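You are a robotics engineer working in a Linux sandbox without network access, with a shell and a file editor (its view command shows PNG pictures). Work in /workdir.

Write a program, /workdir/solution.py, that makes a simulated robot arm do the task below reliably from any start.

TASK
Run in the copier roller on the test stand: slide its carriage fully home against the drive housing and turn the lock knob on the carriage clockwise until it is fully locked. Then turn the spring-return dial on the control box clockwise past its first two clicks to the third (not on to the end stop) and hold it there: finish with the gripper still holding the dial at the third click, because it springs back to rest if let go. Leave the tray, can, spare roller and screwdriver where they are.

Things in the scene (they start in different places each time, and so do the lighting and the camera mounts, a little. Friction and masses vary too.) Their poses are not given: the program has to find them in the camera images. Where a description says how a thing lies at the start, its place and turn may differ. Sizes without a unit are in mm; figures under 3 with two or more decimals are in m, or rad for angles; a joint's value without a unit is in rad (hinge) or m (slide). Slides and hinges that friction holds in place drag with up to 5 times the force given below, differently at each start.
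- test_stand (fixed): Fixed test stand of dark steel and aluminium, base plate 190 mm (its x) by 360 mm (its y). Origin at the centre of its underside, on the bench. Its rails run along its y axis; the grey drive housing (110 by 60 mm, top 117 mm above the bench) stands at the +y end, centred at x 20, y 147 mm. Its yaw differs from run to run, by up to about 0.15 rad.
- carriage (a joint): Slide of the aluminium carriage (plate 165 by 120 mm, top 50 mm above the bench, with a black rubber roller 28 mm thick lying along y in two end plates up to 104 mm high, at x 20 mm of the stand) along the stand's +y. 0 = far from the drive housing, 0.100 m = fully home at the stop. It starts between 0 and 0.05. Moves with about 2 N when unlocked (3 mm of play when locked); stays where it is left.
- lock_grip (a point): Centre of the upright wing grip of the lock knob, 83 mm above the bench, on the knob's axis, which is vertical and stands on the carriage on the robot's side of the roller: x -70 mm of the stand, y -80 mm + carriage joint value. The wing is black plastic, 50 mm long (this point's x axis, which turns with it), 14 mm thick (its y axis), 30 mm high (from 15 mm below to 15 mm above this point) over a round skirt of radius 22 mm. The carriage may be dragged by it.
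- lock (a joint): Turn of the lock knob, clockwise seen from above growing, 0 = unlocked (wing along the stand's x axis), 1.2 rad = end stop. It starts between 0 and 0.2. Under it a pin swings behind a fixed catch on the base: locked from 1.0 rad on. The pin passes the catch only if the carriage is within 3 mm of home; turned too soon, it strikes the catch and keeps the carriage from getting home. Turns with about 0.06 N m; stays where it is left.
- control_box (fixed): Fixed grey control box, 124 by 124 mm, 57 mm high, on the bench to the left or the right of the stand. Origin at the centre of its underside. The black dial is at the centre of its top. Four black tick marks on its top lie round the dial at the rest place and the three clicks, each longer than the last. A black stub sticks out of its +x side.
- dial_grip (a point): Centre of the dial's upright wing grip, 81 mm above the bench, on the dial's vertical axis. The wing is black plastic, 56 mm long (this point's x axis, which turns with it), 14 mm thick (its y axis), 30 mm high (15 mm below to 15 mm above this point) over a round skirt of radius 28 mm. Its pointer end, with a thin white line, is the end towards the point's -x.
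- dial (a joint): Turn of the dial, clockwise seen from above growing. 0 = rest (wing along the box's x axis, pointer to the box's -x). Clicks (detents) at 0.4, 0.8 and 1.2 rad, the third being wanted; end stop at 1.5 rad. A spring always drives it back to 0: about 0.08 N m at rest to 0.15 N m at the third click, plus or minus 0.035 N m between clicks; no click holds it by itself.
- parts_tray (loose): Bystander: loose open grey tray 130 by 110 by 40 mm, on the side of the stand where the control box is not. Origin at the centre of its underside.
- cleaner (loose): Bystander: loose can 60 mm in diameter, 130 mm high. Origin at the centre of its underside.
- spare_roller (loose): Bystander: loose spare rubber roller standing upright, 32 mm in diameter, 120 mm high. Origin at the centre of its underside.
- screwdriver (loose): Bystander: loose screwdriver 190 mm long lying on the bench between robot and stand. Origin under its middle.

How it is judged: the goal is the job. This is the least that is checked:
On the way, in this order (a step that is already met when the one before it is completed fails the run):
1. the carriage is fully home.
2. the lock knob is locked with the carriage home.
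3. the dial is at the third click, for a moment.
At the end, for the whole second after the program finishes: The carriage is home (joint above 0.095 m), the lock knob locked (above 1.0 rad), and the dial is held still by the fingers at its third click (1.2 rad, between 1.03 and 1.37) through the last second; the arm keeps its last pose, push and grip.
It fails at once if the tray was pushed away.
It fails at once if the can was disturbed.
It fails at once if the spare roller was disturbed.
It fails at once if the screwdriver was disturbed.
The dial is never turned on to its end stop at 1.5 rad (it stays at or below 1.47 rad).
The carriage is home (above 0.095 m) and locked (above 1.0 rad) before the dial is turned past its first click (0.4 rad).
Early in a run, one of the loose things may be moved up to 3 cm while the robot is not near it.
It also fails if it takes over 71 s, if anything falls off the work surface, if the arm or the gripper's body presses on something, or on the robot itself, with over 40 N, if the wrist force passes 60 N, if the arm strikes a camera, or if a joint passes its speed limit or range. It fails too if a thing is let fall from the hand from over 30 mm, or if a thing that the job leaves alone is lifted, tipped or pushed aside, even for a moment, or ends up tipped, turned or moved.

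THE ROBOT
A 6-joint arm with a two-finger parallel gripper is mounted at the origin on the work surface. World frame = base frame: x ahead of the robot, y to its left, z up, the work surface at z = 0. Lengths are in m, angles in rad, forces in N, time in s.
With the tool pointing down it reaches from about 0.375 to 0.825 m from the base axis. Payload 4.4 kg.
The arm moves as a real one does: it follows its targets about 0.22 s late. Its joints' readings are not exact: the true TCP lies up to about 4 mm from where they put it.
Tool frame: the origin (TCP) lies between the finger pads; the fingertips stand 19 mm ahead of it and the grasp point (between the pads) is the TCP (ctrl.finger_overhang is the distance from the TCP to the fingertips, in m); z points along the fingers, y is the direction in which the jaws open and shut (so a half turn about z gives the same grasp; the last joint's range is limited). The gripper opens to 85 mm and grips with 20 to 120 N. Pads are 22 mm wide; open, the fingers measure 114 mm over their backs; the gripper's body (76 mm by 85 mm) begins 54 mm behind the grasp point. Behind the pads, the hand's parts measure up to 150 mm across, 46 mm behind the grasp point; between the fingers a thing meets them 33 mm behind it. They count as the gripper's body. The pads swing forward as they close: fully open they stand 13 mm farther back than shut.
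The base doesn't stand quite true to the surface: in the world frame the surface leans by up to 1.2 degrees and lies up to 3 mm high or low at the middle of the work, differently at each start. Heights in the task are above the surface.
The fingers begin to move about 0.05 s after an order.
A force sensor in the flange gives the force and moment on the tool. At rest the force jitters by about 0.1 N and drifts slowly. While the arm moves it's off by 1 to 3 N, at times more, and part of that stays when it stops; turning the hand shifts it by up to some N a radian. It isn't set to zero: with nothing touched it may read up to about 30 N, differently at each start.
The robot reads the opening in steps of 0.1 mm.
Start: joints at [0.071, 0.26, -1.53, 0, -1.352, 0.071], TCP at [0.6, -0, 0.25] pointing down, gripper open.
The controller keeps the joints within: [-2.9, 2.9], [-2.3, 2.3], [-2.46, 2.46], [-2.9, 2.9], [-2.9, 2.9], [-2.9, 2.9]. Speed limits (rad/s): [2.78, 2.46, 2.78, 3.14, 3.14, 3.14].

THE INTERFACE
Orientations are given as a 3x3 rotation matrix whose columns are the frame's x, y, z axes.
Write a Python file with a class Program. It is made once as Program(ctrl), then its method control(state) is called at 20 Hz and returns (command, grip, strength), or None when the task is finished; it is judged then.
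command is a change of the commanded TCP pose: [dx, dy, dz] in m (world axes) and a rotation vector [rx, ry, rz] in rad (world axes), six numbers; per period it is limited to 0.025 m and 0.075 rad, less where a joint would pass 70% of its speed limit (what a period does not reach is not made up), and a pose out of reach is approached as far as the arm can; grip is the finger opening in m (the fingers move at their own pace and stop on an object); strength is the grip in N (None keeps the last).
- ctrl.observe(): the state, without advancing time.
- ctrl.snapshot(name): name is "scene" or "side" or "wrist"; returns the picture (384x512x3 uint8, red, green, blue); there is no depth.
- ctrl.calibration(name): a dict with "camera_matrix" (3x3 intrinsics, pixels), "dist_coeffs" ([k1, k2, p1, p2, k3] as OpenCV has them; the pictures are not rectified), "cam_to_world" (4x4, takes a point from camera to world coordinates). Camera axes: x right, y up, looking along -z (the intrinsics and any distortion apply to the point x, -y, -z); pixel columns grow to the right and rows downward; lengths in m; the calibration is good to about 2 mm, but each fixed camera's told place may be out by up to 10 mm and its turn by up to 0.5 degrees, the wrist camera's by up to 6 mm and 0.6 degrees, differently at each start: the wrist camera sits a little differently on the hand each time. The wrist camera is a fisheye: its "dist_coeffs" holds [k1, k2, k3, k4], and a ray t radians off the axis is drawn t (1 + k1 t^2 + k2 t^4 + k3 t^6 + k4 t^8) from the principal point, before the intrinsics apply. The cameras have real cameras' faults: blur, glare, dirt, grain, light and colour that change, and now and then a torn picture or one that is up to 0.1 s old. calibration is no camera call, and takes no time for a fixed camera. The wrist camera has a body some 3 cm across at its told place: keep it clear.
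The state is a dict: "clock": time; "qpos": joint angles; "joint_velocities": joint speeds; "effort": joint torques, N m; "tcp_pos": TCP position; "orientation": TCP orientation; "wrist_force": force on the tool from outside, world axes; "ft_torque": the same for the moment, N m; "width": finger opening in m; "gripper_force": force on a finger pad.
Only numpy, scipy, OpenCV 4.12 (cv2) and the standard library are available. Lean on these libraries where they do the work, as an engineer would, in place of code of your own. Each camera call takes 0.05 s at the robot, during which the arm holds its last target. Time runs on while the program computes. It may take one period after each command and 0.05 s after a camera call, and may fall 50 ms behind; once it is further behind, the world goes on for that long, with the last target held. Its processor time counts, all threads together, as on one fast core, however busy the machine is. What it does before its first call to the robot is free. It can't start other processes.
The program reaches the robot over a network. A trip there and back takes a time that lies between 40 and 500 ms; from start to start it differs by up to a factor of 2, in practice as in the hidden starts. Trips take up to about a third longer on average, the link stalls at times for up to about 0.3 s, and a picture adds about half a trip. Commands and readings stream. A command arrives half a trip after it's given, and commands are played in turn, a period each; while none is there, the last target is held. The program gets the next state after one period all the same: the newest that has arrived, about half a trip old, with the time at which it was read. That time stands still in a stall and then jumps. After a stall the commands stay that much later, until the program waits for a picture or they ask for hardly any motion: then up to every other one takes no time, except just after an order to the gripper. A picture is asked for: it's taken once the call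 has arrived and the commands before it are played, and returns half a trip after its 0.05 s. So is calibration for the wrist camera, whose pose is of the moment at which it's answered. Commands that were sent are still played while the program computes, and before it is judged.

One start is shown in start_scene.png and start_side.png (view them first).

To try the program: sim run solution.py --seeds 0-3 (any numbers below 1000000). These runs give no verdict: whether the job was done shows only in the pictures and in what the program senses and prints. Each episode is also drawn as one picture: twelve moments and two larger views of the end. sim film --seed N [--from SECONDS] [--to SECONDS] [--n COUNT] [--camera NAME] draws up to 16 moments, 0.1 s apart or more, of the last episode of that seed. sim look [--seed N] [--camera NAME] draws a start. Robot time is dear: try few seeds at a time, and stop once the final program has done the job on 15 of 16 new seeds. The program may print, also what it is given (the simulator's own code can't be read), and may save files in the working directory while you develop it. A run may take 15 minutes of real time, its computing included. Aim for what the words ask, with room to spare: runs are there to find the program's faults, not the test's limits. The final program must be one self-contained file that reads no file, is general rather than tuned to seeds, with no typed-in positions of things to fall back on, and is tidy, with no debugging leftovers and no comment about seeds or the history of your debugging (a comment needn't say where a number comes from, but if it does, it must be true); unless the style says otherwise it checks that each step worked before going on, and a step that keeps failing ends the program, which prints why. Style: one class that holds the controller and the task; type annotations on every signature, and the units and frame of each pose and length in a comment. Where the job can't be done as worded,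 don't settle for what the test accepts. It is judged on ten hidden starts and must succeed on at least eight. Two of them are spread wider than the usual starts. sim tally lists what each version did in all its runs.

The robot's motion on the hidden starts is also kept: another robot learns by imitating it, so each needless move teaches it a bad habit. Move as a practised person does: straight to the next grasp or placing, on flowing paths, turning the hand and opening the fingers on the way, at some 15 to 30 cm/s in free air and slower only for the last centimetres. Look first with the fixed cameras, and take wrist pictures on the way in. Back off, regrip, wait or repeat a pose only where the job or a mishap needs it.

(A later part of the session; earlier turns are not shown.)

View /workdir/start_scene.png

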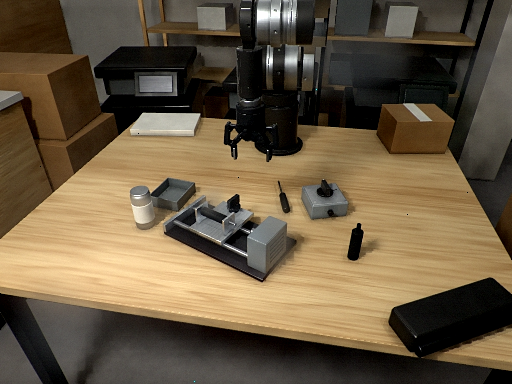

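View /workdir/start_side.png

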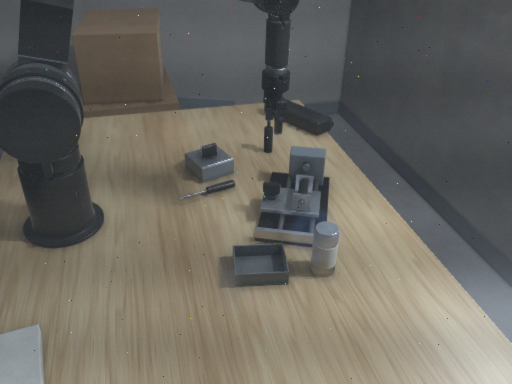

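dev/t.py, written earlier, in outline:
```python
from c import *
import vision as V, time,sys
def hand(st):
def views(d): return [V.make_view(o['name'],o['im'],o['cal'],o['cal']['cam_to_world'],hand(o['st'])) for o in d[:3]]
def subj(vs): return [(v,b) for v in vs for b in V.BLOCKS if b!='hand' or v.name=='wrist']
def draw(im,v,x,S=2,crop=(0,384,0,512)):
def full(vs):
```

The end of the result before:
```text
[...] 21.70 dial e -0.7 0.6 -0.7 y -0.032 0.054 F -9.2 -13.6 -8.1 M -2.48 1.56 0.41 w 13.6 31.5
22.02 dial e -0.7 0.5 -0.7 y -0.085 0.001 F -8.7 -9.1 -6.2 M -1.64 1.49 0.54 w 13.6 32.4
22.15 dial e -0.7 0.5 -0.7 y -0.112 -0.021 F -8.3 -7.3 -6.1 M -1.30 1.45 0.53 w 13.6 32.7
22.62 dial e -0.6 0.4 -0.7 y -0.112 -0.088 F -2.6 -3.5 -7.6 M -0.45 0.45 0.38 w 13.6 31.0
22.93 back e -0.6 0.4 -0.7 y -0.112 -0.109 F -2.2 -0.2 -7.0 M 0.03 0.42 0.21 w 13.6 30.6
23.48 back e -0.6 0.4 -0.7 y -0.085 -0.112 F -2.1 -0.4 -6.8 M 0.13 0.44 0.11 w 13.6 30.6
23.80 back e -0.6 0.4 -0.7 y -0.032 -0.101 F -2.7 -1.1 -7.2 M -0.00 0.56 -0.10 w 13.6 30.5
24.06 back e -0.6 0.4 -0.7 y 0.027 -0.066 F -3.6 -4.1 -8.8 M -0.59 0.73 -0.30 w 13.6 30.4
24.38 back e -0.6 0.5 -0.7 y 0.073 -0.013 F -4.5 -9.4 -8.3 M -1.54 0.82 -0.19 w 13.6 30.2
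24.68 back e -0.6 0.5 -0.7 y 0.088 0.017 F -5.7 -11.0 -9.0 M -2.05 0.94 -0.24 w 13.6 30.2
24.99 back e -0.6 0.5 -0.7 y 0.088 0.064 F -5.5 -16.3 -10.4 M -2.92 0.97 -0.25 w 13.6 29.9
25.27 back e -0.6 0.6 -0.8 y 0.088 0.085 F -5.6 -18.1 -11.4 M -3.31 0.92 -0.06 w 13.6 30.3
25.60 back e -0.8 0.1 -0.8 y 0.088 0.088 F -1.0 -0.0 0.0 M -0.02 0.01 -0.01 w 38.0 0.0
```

```bash
cd /workdir; python3 - <<'E'
import pickle,numpy as np,cv2
np.set_printoptions(precision=1,suppress=True,linewidth=200)
D=pickle.load(open(f'data/r0.pkl','rb'))
for k,a,b,n in((0,4.0,18,6),(1,7.3,11.2,6)):
  L=pickle.load(open(f'data/r{k}.pkl','rb'))['log'];f0=L[0][1]['wrist_force'];L=[l for l in L if a<l[1]['clock']<b];q0=L[0][1]['qpos'];p0=L[0][2][:3];print(q0*1e3)
  for tag,s,t,o in L[::n]: print('%.2f'%s['clock'],tag,(s['tcp_pos']-p0)*1e3,s['orientation'][:2,2]*1e3,(s['qpos']-q0)*1e3,s['effort'],s['wrist_force']-f0)
f=lambda a,s:cv2.resize((255*(a/255.)**.6).astype(np.uint8),(s,s),interpolation=cv2.INTER_CUBIC)
T=[f(v[1][90:330,135:375,::-1],480) for v in D['views'][4:10]]
cv2.imwrite('pics/a.png',np.vstack([np.hstack(T[:3]),np.hstack(T[3:])]))
E
```

View /workdir/pics/a.png

```text
[ -426.1   413.5 -1546.4    10.1 -1188.1  -514.1]
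4.58 go [ 0.6 -0.1  0.9] [-2.  11.2] [0. 0. 0. 0. 0. 0.] [-21.4 -30.6   5.8   5.1   6.5  -0.7] [-0.5  0.2 -0.4]
4.87 go [ 0.6 -0.1  0.9] [-2.  11.2] [-0.   0.  -0.  -0.   0.   2.6] [-21.5 -30.1   2.4   5.1   6.6   1.1] [-0.7 -0.2 -0.3]
5.17 go [-0.7  0.2 -0.2] [-4.2 12.1] [ -0.4   0.   -2.4  -0.   -0.  147.5] [-21.5 -31.5   8.1   4.9   8.    1.1] [-0.5 -1.2  0.3]
5.47 go [-1.  -0.2 -1.2] [-3.4 11.8] [ -1.2   0.   -4.5  -0.    2.9 470.6] [-21.5 -33.8   7.2   4.7   6.5   1. ] [ 2.  -0.6  0. ]
5.78 go [-2.  -0.4 -2.5] [-3.9 12. ] [ -2.1   0.   -7.2  -0.    5.1 864.8] [-21.4 -35.1   7.5   4.3   6.5   0.8] [ 4.2 -3.   0.4]
6.08 go [-2.6 -0.6 -3.3] [-4.2 12.2] [  -2.8   -0.    -8.9   -0.     6.5 1128.8] [-21.2 -35.4   7.8   4.1   6.5   0.6] [ 4.5 -2.9 -0.9]
6.72 go [-2.7 -0.6 -3.4] [-4.2 12.1] [  -2.9    0.    -9.2   -0.     6.7 1193.6] [-21.4 -47.3  13.7   1.9   6.5   0.7] [ 4.6 -4.   0.1]
7.01 go [-2.7 -0.6 -3.4] [-4.2 12.1] [  -2.9    0.    -9.2   -0.     6.7 1193.8] [-21.6 -53.5  16.9   0.8   6.5  -1. ] [ 4.7 -3.9  0.2]
7.32 go [-2.7 -0.6 -3.4] [-4.2 12.1] [  -2.9   -0.    -9.2   -0.     6.7 1109.1] [-22.  -58.   18.7   0.2   6.6  -0.9] [ 4.7 -4.1 -0.1]
7.58 go [-2.7 -0.6 -3.4] [-4.2 12.1] [ -2.9   0.   -9.2  -0.    6.7 941.3] [-22.6 -58.5  18.3   0.5   6.7  -1. ] [ 4.4 -2.4 -0.7]
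7.90 go [-2.7 -0.6 -3.4] [-4.2 12.1] [ -2.9   0.   -9.2   0.    6.7 605.6] [-23.8 -58.8  18.3   1.    6.7  -1. ] [ 3.  -0.4  0.3]
8.20 go [-2.7 -0.6 -3.4] [-4.2 12.1] [ -2.9   0.   -9.2   0.    6.7 220.5] [-25.1 -58.   19.1   1.7   6.6  -1. ] [0.1 0.3 0.6]
8.51 go [-2.7 -0.6 -3.4] [-4.2 12.1] [  -2.9   -0.    -9.2   -0.     6.7 -200.5] [-26.3 -56.1  20.8   2.3   6.1  -1. ] [-1.7  1.7 -0.1]
8.81 go [-2.7 -0.7 -3.4] [-4.2 12.1] [  -3.1    0.    -9.2   -0.     6.7 -576.6] [-22.5 -53.9  22.7   2.7   5.5  -0.9] [-4.1 -0.  -0.4]
9.11 go [-3.  -1.2 -3.4] [-4.2 12.1] [  -3.9    0.    -9.2   -0.     6.7 -884.1] [-21.3 -51.9  24.4   2.8   4.9  -0.8] [-5.9 -1.8 -0.4]
9.41 go [-3.  -1.2 -3.4] [-4.2 12.2] [   -4.      0.     -9.2     0.      6.7 -1110.1] [-21.3 -50.5  25.6   2.8   4.5  -0.7] [-7.3 -2.7  0.2]
9.70 go [-3.  -1.2 -3.4] [-4.2 12.1] [   -4.      0.     -9.2    -0.      6.7 -1196.1] [-21.1 -48.9  31.9   3.9   3.1  -0.7] [-6.8 -3.8  0. ]
10.38 go [-2.8 -0.8 -3.5] [-3.6 13.3] [   -4.      0.     -9.2     1.4     6.7 -1207.6] [-20.2 -43.1  58.2   4.8  -2.5  -0.4] [-6.3 -3.6  0.4]
10.66 go [-2.8 -0.8 -3.5] [-3.6 13.3] [   -4.      0.     -9.2     1.4     6.7 -1131.8] [-20.1 -42.6  63.9   4.6  -3.7   1.1] [-5.7 -3.5  0.2]
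10.95 go [-2.8 -0.7 -3.5] [-3.6 13.4] [  -4.     0.    -9.2    1.4    6.7 -867.5] [-19.9 -44.8  62.2   4.6  -3.2   1.1] [-4.6 -1.7 -0.3]
11.24 go [-2.8 -0.8 -3.5] [-3.6 13.4] [  -4.    -0.    -9.2    1.4    6.7 -511.3] [-19.4 -47.2  60.2   4.3  -2.5   1. ] [-4.2 -0.2 -0.3]
11.55 down [-2.8 -0.8 -3.5] [-3.6 13.3] [  -4.     0.    -9.2    1.4    6.7 -170.2] [-18.6 -48.9  58.6   4.   -2.    0.7] [-1.8  0.6 -0.4]
11.87 down [-2.8 -0.7 -3.7] [-3.8 13.4] [ -4.    0.3  -9.1   1.4   6.8 -23.2] [-16.9  -6.   38.5   3.3   8.4   0.6] [-1.8  0.7 -0.4]
12.16 down [  0.7  -2.5 -26.4] [3.7 9.7] [ -4.   27.4 -21.3   1.4  54.5  -8.7] [-10.6 -12.   -0.7   2.5   6.9   0.7] [-0.9  0.6 -0.1]
12.44 down [ -4.6  -0.1 -59.7] [-8.5 15.1] [ -4.   64.8 -43.1   1.4 100.3  -7.6] [ -2.3 -75.4  12.    2.2   6.3   0.7] [-0.8  1.1 -0.5]
13.06 close [ -3.1  -0.8 -62.3] [-3.5 12.7] [ -4.   67.4 -45.2   1.4 110.6  -7.5] [ 15.4 -83.1   6.    1.3   6.5   0.7] [-0.4  0.3  0.1]
13.37 close [ -3.   -0.9 -62.1] [-3.2 12.5] [ -4.   67.2 -45.    1.3 110.6  -7.5] [ 23.3 -92.2   5.5   0.9   6.5   0.7] [-2.   0.4 31.4]
13.97 dial [ -2.8  -1.2 -61.8] [-2.4 11.8] [ -4.1  66.7 -45.1   1.  111.2  -7.5] [ 23.3 -87.6   5.5   0.9   5.6   0.7] [-10.  -16.8  17. ]
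14.30 dial [ -2.8  -1.2 -61.8] [-2.4 11.8] [ -4.1  66.7 -45.1   1.  111.2  -3.5] [ 23.3 -87.7   5.5   0.9   5.6   0.8] [ -9.9 -16.3  17.2]
14.58 dial [ -2.8  -1.2 -61.8] [-2.4 11.9] [ -4.   66.7 -45.1   1.1 111.2  22.2] [ 23.4 -87.8   5.4   0.8   5.6   1.1] [ -9.6 -12.4  17.9]
14.89 dial [ -2.8  -1.1 -61.9] [-2.4 12. ] [ -4.   66.7 -45.2   1.2 111.1  72.1] [ 23.6 -88.    5.2   0.8   5.7   1.3] [-9.4 -3.2 21.8]
15.18 dial [ -2.8  -1.  -61.9] [-2.5 12.2] [ -3.9  66.7 -45.2   1.4 111.  123.6] [ 22.8 -88.1   5.    0.7   5.7   1.4] [-9.8  7.3 25.2]
15.49 dial [ -2.7  -0.7 -61.9] [-2.6 12.3] [ -3.6  66.7 -45.2   1.4 110.9 172. ] [ 21.6 -88.3   4.9   0.6   5.7   1.2] [-14.    8.4  27. ]
15.79 dial [ -2.7  -0.7 -61.9] [-2.6 12.4] [ -3.5  66.7 -45.2   1.5 110.8 190. ] [ 21.6 -88.3   4.8   0.6   5.8   0.9] [-12.   13.9  27.7]
16.38 back [ -2.7  -0.7 -61.9] [-2.6 12.4] [ -3.5  66.7 -45.2   1.5 110.8 192.2] [ 21.6 -88.3   4.8   0.6   5.8   0.9] [-12.5  14.7  28.3]
16.68 back [ -2.7  -0.7 -61.9] [-2.6 12.4] [ -3.5  66.7 -45.2   1.5 110.9 186.8] [ 21.6 -88.2   4.9   0.6   5.8  -0.8] [-12.8  14.3  27.9]
16.97 back [ -2.7  -0.7 -61.9] [-2.6 12.3] [ -3.6  66.7 -45.2   1.4 110.9 152.9] [ 21.4 -88.1   5.    0.6   5.7  -1. ] [-13.7   6.7  25.9]
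17.25 back [ -2.7  -0.8 -61.9] [-2.6 12.1] [ -3.6  66.7 -45.2   1.2 111.  101.8] [ 21.3 -88.    5.2   0.7   5.7  -1.1] [-14.7  -3.1  23.1]
17.56 back [ -2.7  -1.  -61.9] [-2.5 11.9] [ -3.7  66.7 -45.2   1.  111.1  44.7] [ 21.1 -87.8   5.4   0.8   5.6  -1.1] [-15.3 -15.2  18.5]
17.88 back [ -2.7  -1.  -61.8] [-2.5 11.7] [ -3.7  66.7 -45.2   0.8 111.2   5.6] [ 21.  -87.7   5.5   0.9   5.6  -0.9] [-14.7 -22.8  16.7]
[  388.9    88.2 -2056.6     8.3 -1008.3   125.3]
7.31 creep [ 0.9 -2.3  0.2] [-13.3   2.1] [0. 0. 0. 0. 0. 0.] [ 32.8 -63.1  -1.1   2.6   8.4   0.9] [ 10.2 -24.3  17.4]
7.58 turn [ 0.9 -2.2  0.2] [-13.3   2.1] [ 0.1 -0.  -0.  -0.   0.   0.3] [ 33.6 -63.3  -1.3   2.6   8.4   0.9] [ 10.6 -25.6  17.3]
7.90 turn [ 0.9 -2.2  0.2] [-13.3   2.1] [ 0.1 -0.  -0.  -0.   0.  10.4] [ 33.2 -63.2  -1.3   2.6   8.4   1.1] [ 10.5 -25.5  17.2]
8.20 turn [ 0.9 -2.2  0.2] [-13.3   2.1] [  0.1  -0.   -0.    0.    0.  124.3] [ 30.1 -62.5  -0.9   2.3   8.4   1.2] [  9.9 -23.   16.6]
8.49 turn [ 1.  -2.2  0.2] [-13.    2.3] [  0.1  -0.   -0.    0.1   0.3 343.8] [ 25.  -61.   -0.2   1.9   7.8   1.2] [  5.7 -22.9  18.6]
8.80 turn [ 1.  -2.1  0.2] [-13.    2.4] [  0.1  -0.   -0.    0.1   0.4 621. ] [ 18.9 -58.8   1.    1.5   7.6   1.1] [  5.5 -19.6  17.2]
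9.07 tcreep [ 1.1 -2.1  0.2] [-12.9   2.4] [  0.1  -0.    0.    0.1   0.4 833.9] [ 14.5 -57.    2.1   1.2   7.3   1. ] [  7.  -17.4  15.8]
9.40 tcreep [ 1.1 -2.1  0.2] [-12.6   2.5] [  0.1  -0.   -0.    0.2   0.8 978.3] [ 12.1 -55.9   2.8   1.1   6.6   0.9] [  2.6 -17.6  16.8]
9.71 tcreep [ 1.1 -2.1  0.2] [-12.6   2.5] [   0.1   -0.    -0.     0.2    0.8 1015.9] [ 12.1 -55.7   2.9   1.1   6.6   1. ] [  3.6 -16.8  17.5]
10.01 tcreep [ 1.1 -2.1  0.2] [-12.6   2.6] [   0.1   -0.    -0.     0.2    0.8 1060. ] [ 12.1 -55.4   3.1   1.    6.5   1. ] [  3.7 -17.2  16.4]
10.29 tcreep [ 1.2 -2.1  0.2] [-12.6   2.6] [   0.1   -0.    -0.     0.2    0.8 1095.1] [ 12.2 -55.2   3.2   1.    6.5   1.3] [  4.6 -16.5  16.7]
10.58 open [ 1.2 -2.1  0.2] [-12.6   2.6] [   0.1   -0.     0.     0.2    0.8 1105.2] [ 12.2 -55.1   3.3   1.    6.5   1.6] [  4.4 -15.8  17.5]
10.91 open [ 1.  -2.   0.1] [-12.9   2.8] [   0.2    0.1   -0.1    0.5    0.8 1109.5] [ 12.6 -57.5   2.8   0.9   6.5   0.7] [-2.1 -0.2  0.3]
```

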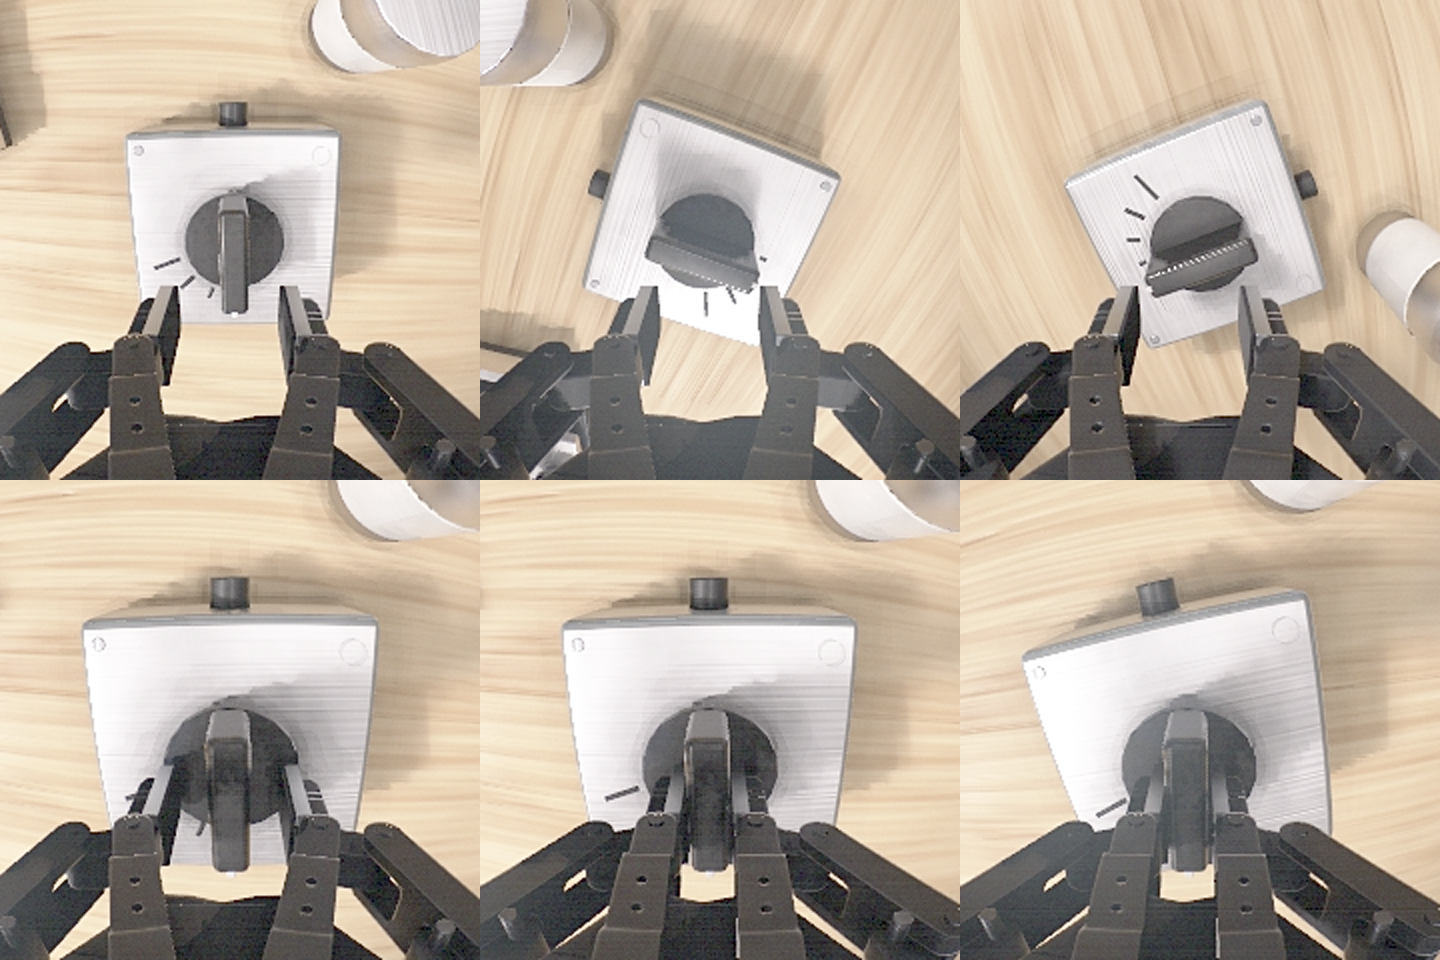

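```bash
cd /workdir; cp data/r0.pkl data/exp0.pkl; cat > dev/e.py <<'E'
from t import *
D=pickle.load(open('data/exp0.pkl','rb'));x=[f for f in D['fits'] if f[0]==4][0][2];print(x[24:]*1e3)
T=[]
for k,w,tip,crop in((2,42.7,6,(210,310,150,350)),(4,20,16.5,(130,290,150,350)),(5,20,16.5,(130,290,150,350)),(8,6.8,18.7,(130,290,150,350))):
    a=D['views'][k];v=V.make_view(*a);S=4
    xx=x if k==2 else [f for f in D['fits'] if f[0]==k+1][-1][2]
    im=cv2.resize((255*(a[1]/255.)**.6).astype(np.uint8),None,fx=S,fy=S,interpolation=cv2.INTER_CUBIC)
    keep=V.BLOCKS['hand'];V.BLOCKS['hand']=[(-11,11,w,w+6.4,tip-37.5,tip),(-11,11,-w-6.4,-w,tip-37.5,tip)];V.EDGES['hand']=V.edge_samples('hand')
    T.append(draw(a[1],v,xx,S,(150,310,150,350) if k==2 else crop))
    print(k,(np.linalg.inv(V.body_poses(xx)['box'])@V.camera_pose(v,xx))[:3,3]*1e3,(np.linalg.inv(v.hand)@V.camera_pose(v,xx))[:3,3]*1e3)
cv2.imwrite('pics/a.png',np.vstack([np.hstack(T[:2]),np.hstack(T[2:])])[...,::-1])
E
python3 dev/e.py
```

View /workdir/pics/a.png

```text
[-1.87   1.823 -0.296 -2.252  1.095 -8.481]
2 [156.533 279.688 375.765] [  81.397    5.291 -122.297]
4 [ 83.726  -4.632 276.869] [  81.397    5.291 -122.297]
5 [ 20.631 -80.216 272.25 ] [  81.397    5.291 -122.297]
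8 [ 80.298  -5.3   212.379] [  81.397    5.291 -122.297]
```

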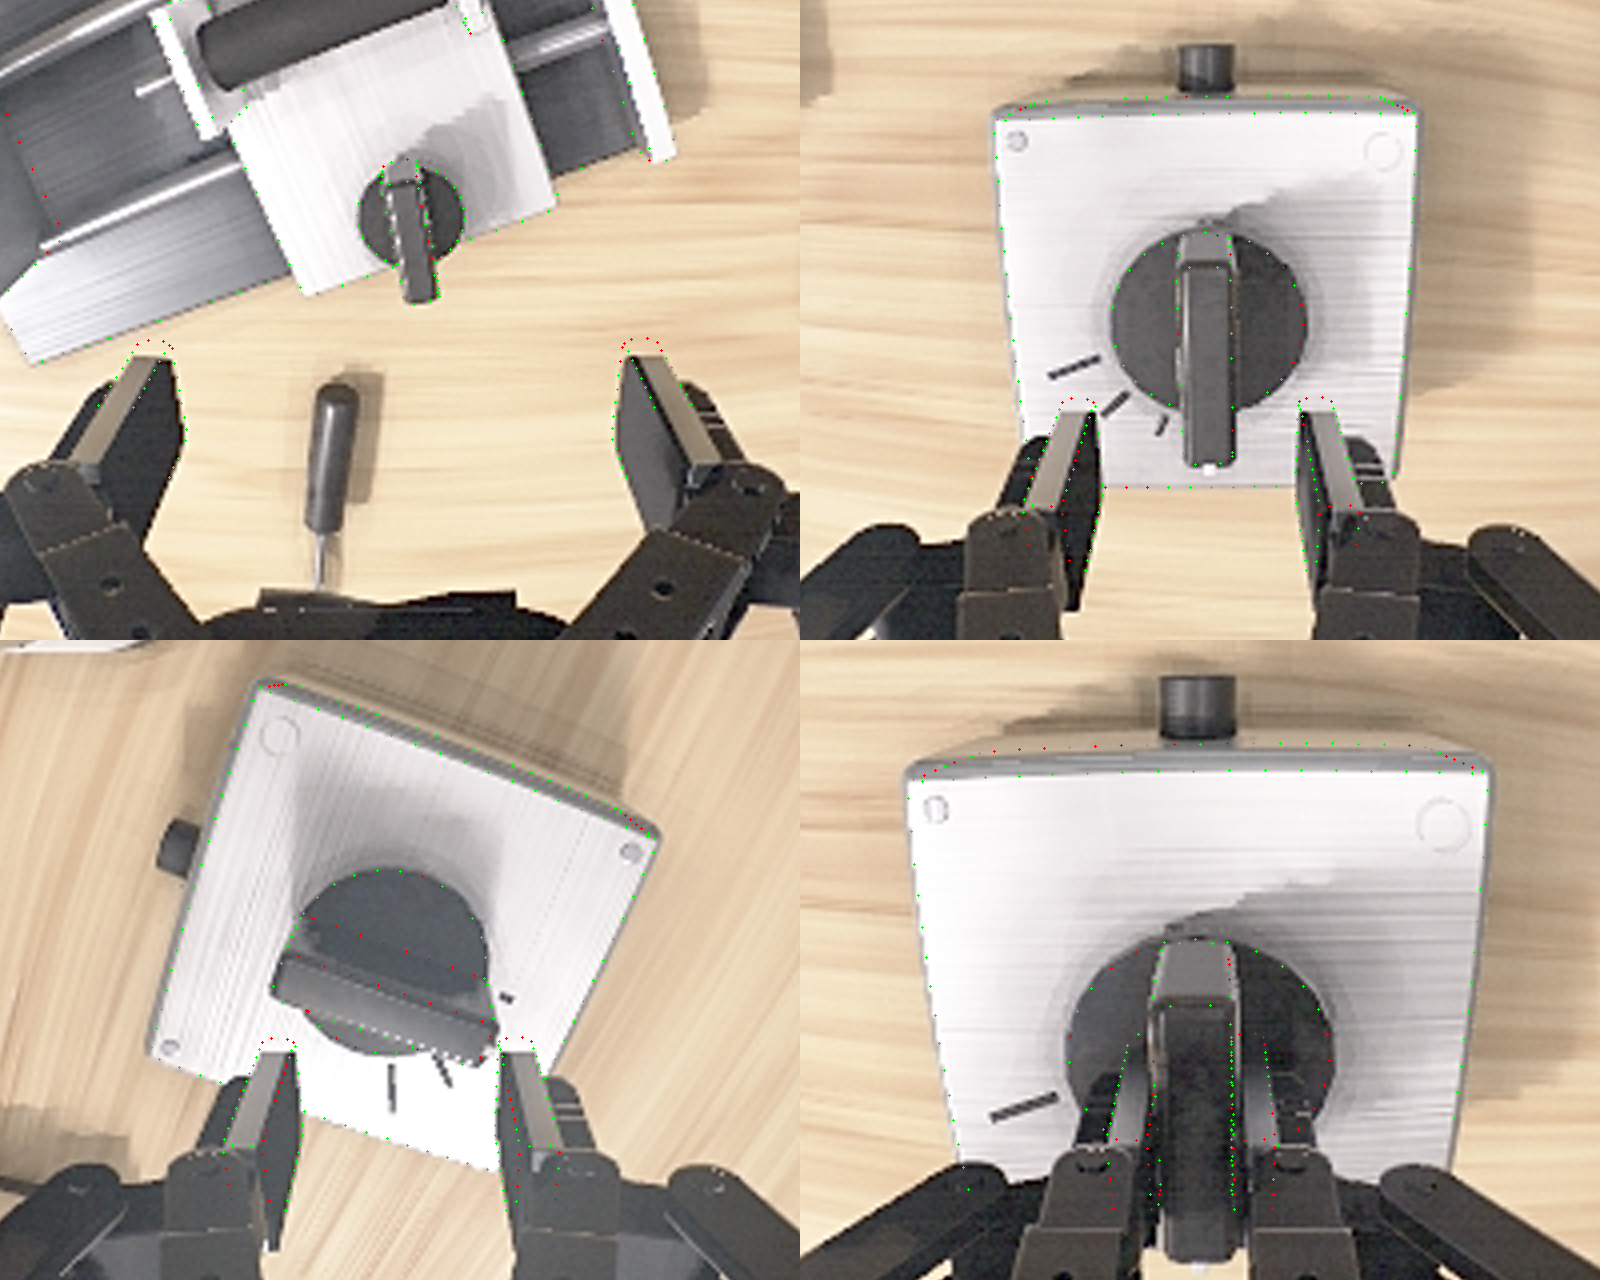

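```bash
cd /workdir; sed -i 's/"hand": 3}/"hand": 2}/' dev/vision.py; cat > dev/e.py <<'E'
from t import *
from scipy.optimize import least_squares
D=pickle.load(open('data/exp0.pkl','rb'));x=[f for f in D['fits'] if f[0]==4][0][2].copy()
vs=[V.make_view(*a) for a in D['views']]
sub=[(vs[k],b) for k in range(3) for b in('stand','carriage','lock','box','dial')]+[(vs[k],b) for k in(4,5,6,7,10) for b in('box','dial')]
p=x.copy();p[10:]=0
for r in(8,4,2,1,0):
    ms=[m for v,b in sub if(m:=V.match_edges(v,x,b,r))];ep=lambda y:np.concatenate([V.edge_positions(y,[m]) for m in ms])
    t=ep(x)+np.concatenate([m.offset for m in ms]);w=np.concatenate([m.weight for m in ms])**.5
    s=least_squares(lambda y:np.r_[(ep(y)-t)*w,(y-p)/V.FIRST_SIGMA],x,loss='soft_l1',x_scale=V.FIRST_SIGMA);x=s.x
print(x[:12],x[24:]*1e3,np.std(s.fun),(np.linalg.inv(vs[2].hand)@V.camera_pose(vs[2],x))[:3,3]*1e3)
# pad edges: mean offset (px) for each edge with the stated geometry
def report(v,x):
    m=V.match_edges(v,x,'hand',0);P=m.points*1e3;B=V.BLOCKS['hand'][0];o=[]
    R=(np.linalg.inv(V.camera_pose(v,x))@v.hand)[:3,:3];S=m.slope@R/1e3
    for sg in(1,-1):
        e=lambda k,val:abs(P[:,k]-val)<1e-6
        for n,k,ax in(('tip',e(0,B[1])&e(2,B[5])&(P[:,1]*sg>0),0),('tipin',e(1,sg*B[2])&e(2,B[5]),1),('far',e(1,sg*B[2])&e(0,B[0]),1),('mid',e(1,sg*B[2])&e(0,B[1]),1),('out',e(1,sg*B[3])&e(0,B[1]),1)):
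            d=m.offset[k]/S[k,ax]*(sg if ax else 1);o.append('%s %.1f(%.1f,%d)'%(n,np.median(d),np.std(d),k.sum()))
    print(' '.join(o))
V.BLOCKS['hand']=[(-11,11,42.7,49.5,-30,6),(-11,11,-49.5,-42.7,-30,6)];V.EDGES['hand']=V.edge_samples('hand')
report(vs[2],x);d=load(0);report(views(d)[2],x);report(views(d[3:])[2],x)
cv2.imwrite('pics/a.png',draw(D['views'][2][1],vs[2],x,8,(225,305,150,350))[...,::-1]);np.save('data/x0.npy',x)
E
python3 dev/e.py
```

View /workdir/pics/a.png

```text
[ 0.62   0.082  0.003  0.355  0.552 -0.293 -0.006  0.085  0.019  0.215  0.017  0.014] [-2.022  6.08   0.311 -6.419  0.686 -9.452] 0.45262802043604244 [  85.635    5.14  -121.567]
tip 0.2(0.1,3) tipin 0.4(0.3,11) far 1.3(0.0,10) mid 1.7(1.0,14) out 1.3(0.9,14) tip 0.2(0.3,3) tipin 0.5(0.5,11) far 1.8(0.1,10) mid -0.1(1.2,14) out 2.1(0.6,14)
tip 0.2(0.1,3) tipin 0.4(0.3,11) far 1.3(0.0,10) mid 1.7(1.0,14) out 1.3(0.9,14) tip 0.2(0.3,3) tipin 0.5(0.5,11) far 1.8(0.1,10) mid -0.1(1.2,14) out 2.1(0.6,14)
tip 0.2(0.1,3) tipin 0.4(0.3,11) far 1.3(0.0,10) mid 1.7(1.0,14) out 1.4(0.6,14) tip 0.2(0.3,3) tipin 0.5(0.5,11) far 1.8(0.1,10) mid -0.0(0.8,14) out 2.2(0.2,14)
```

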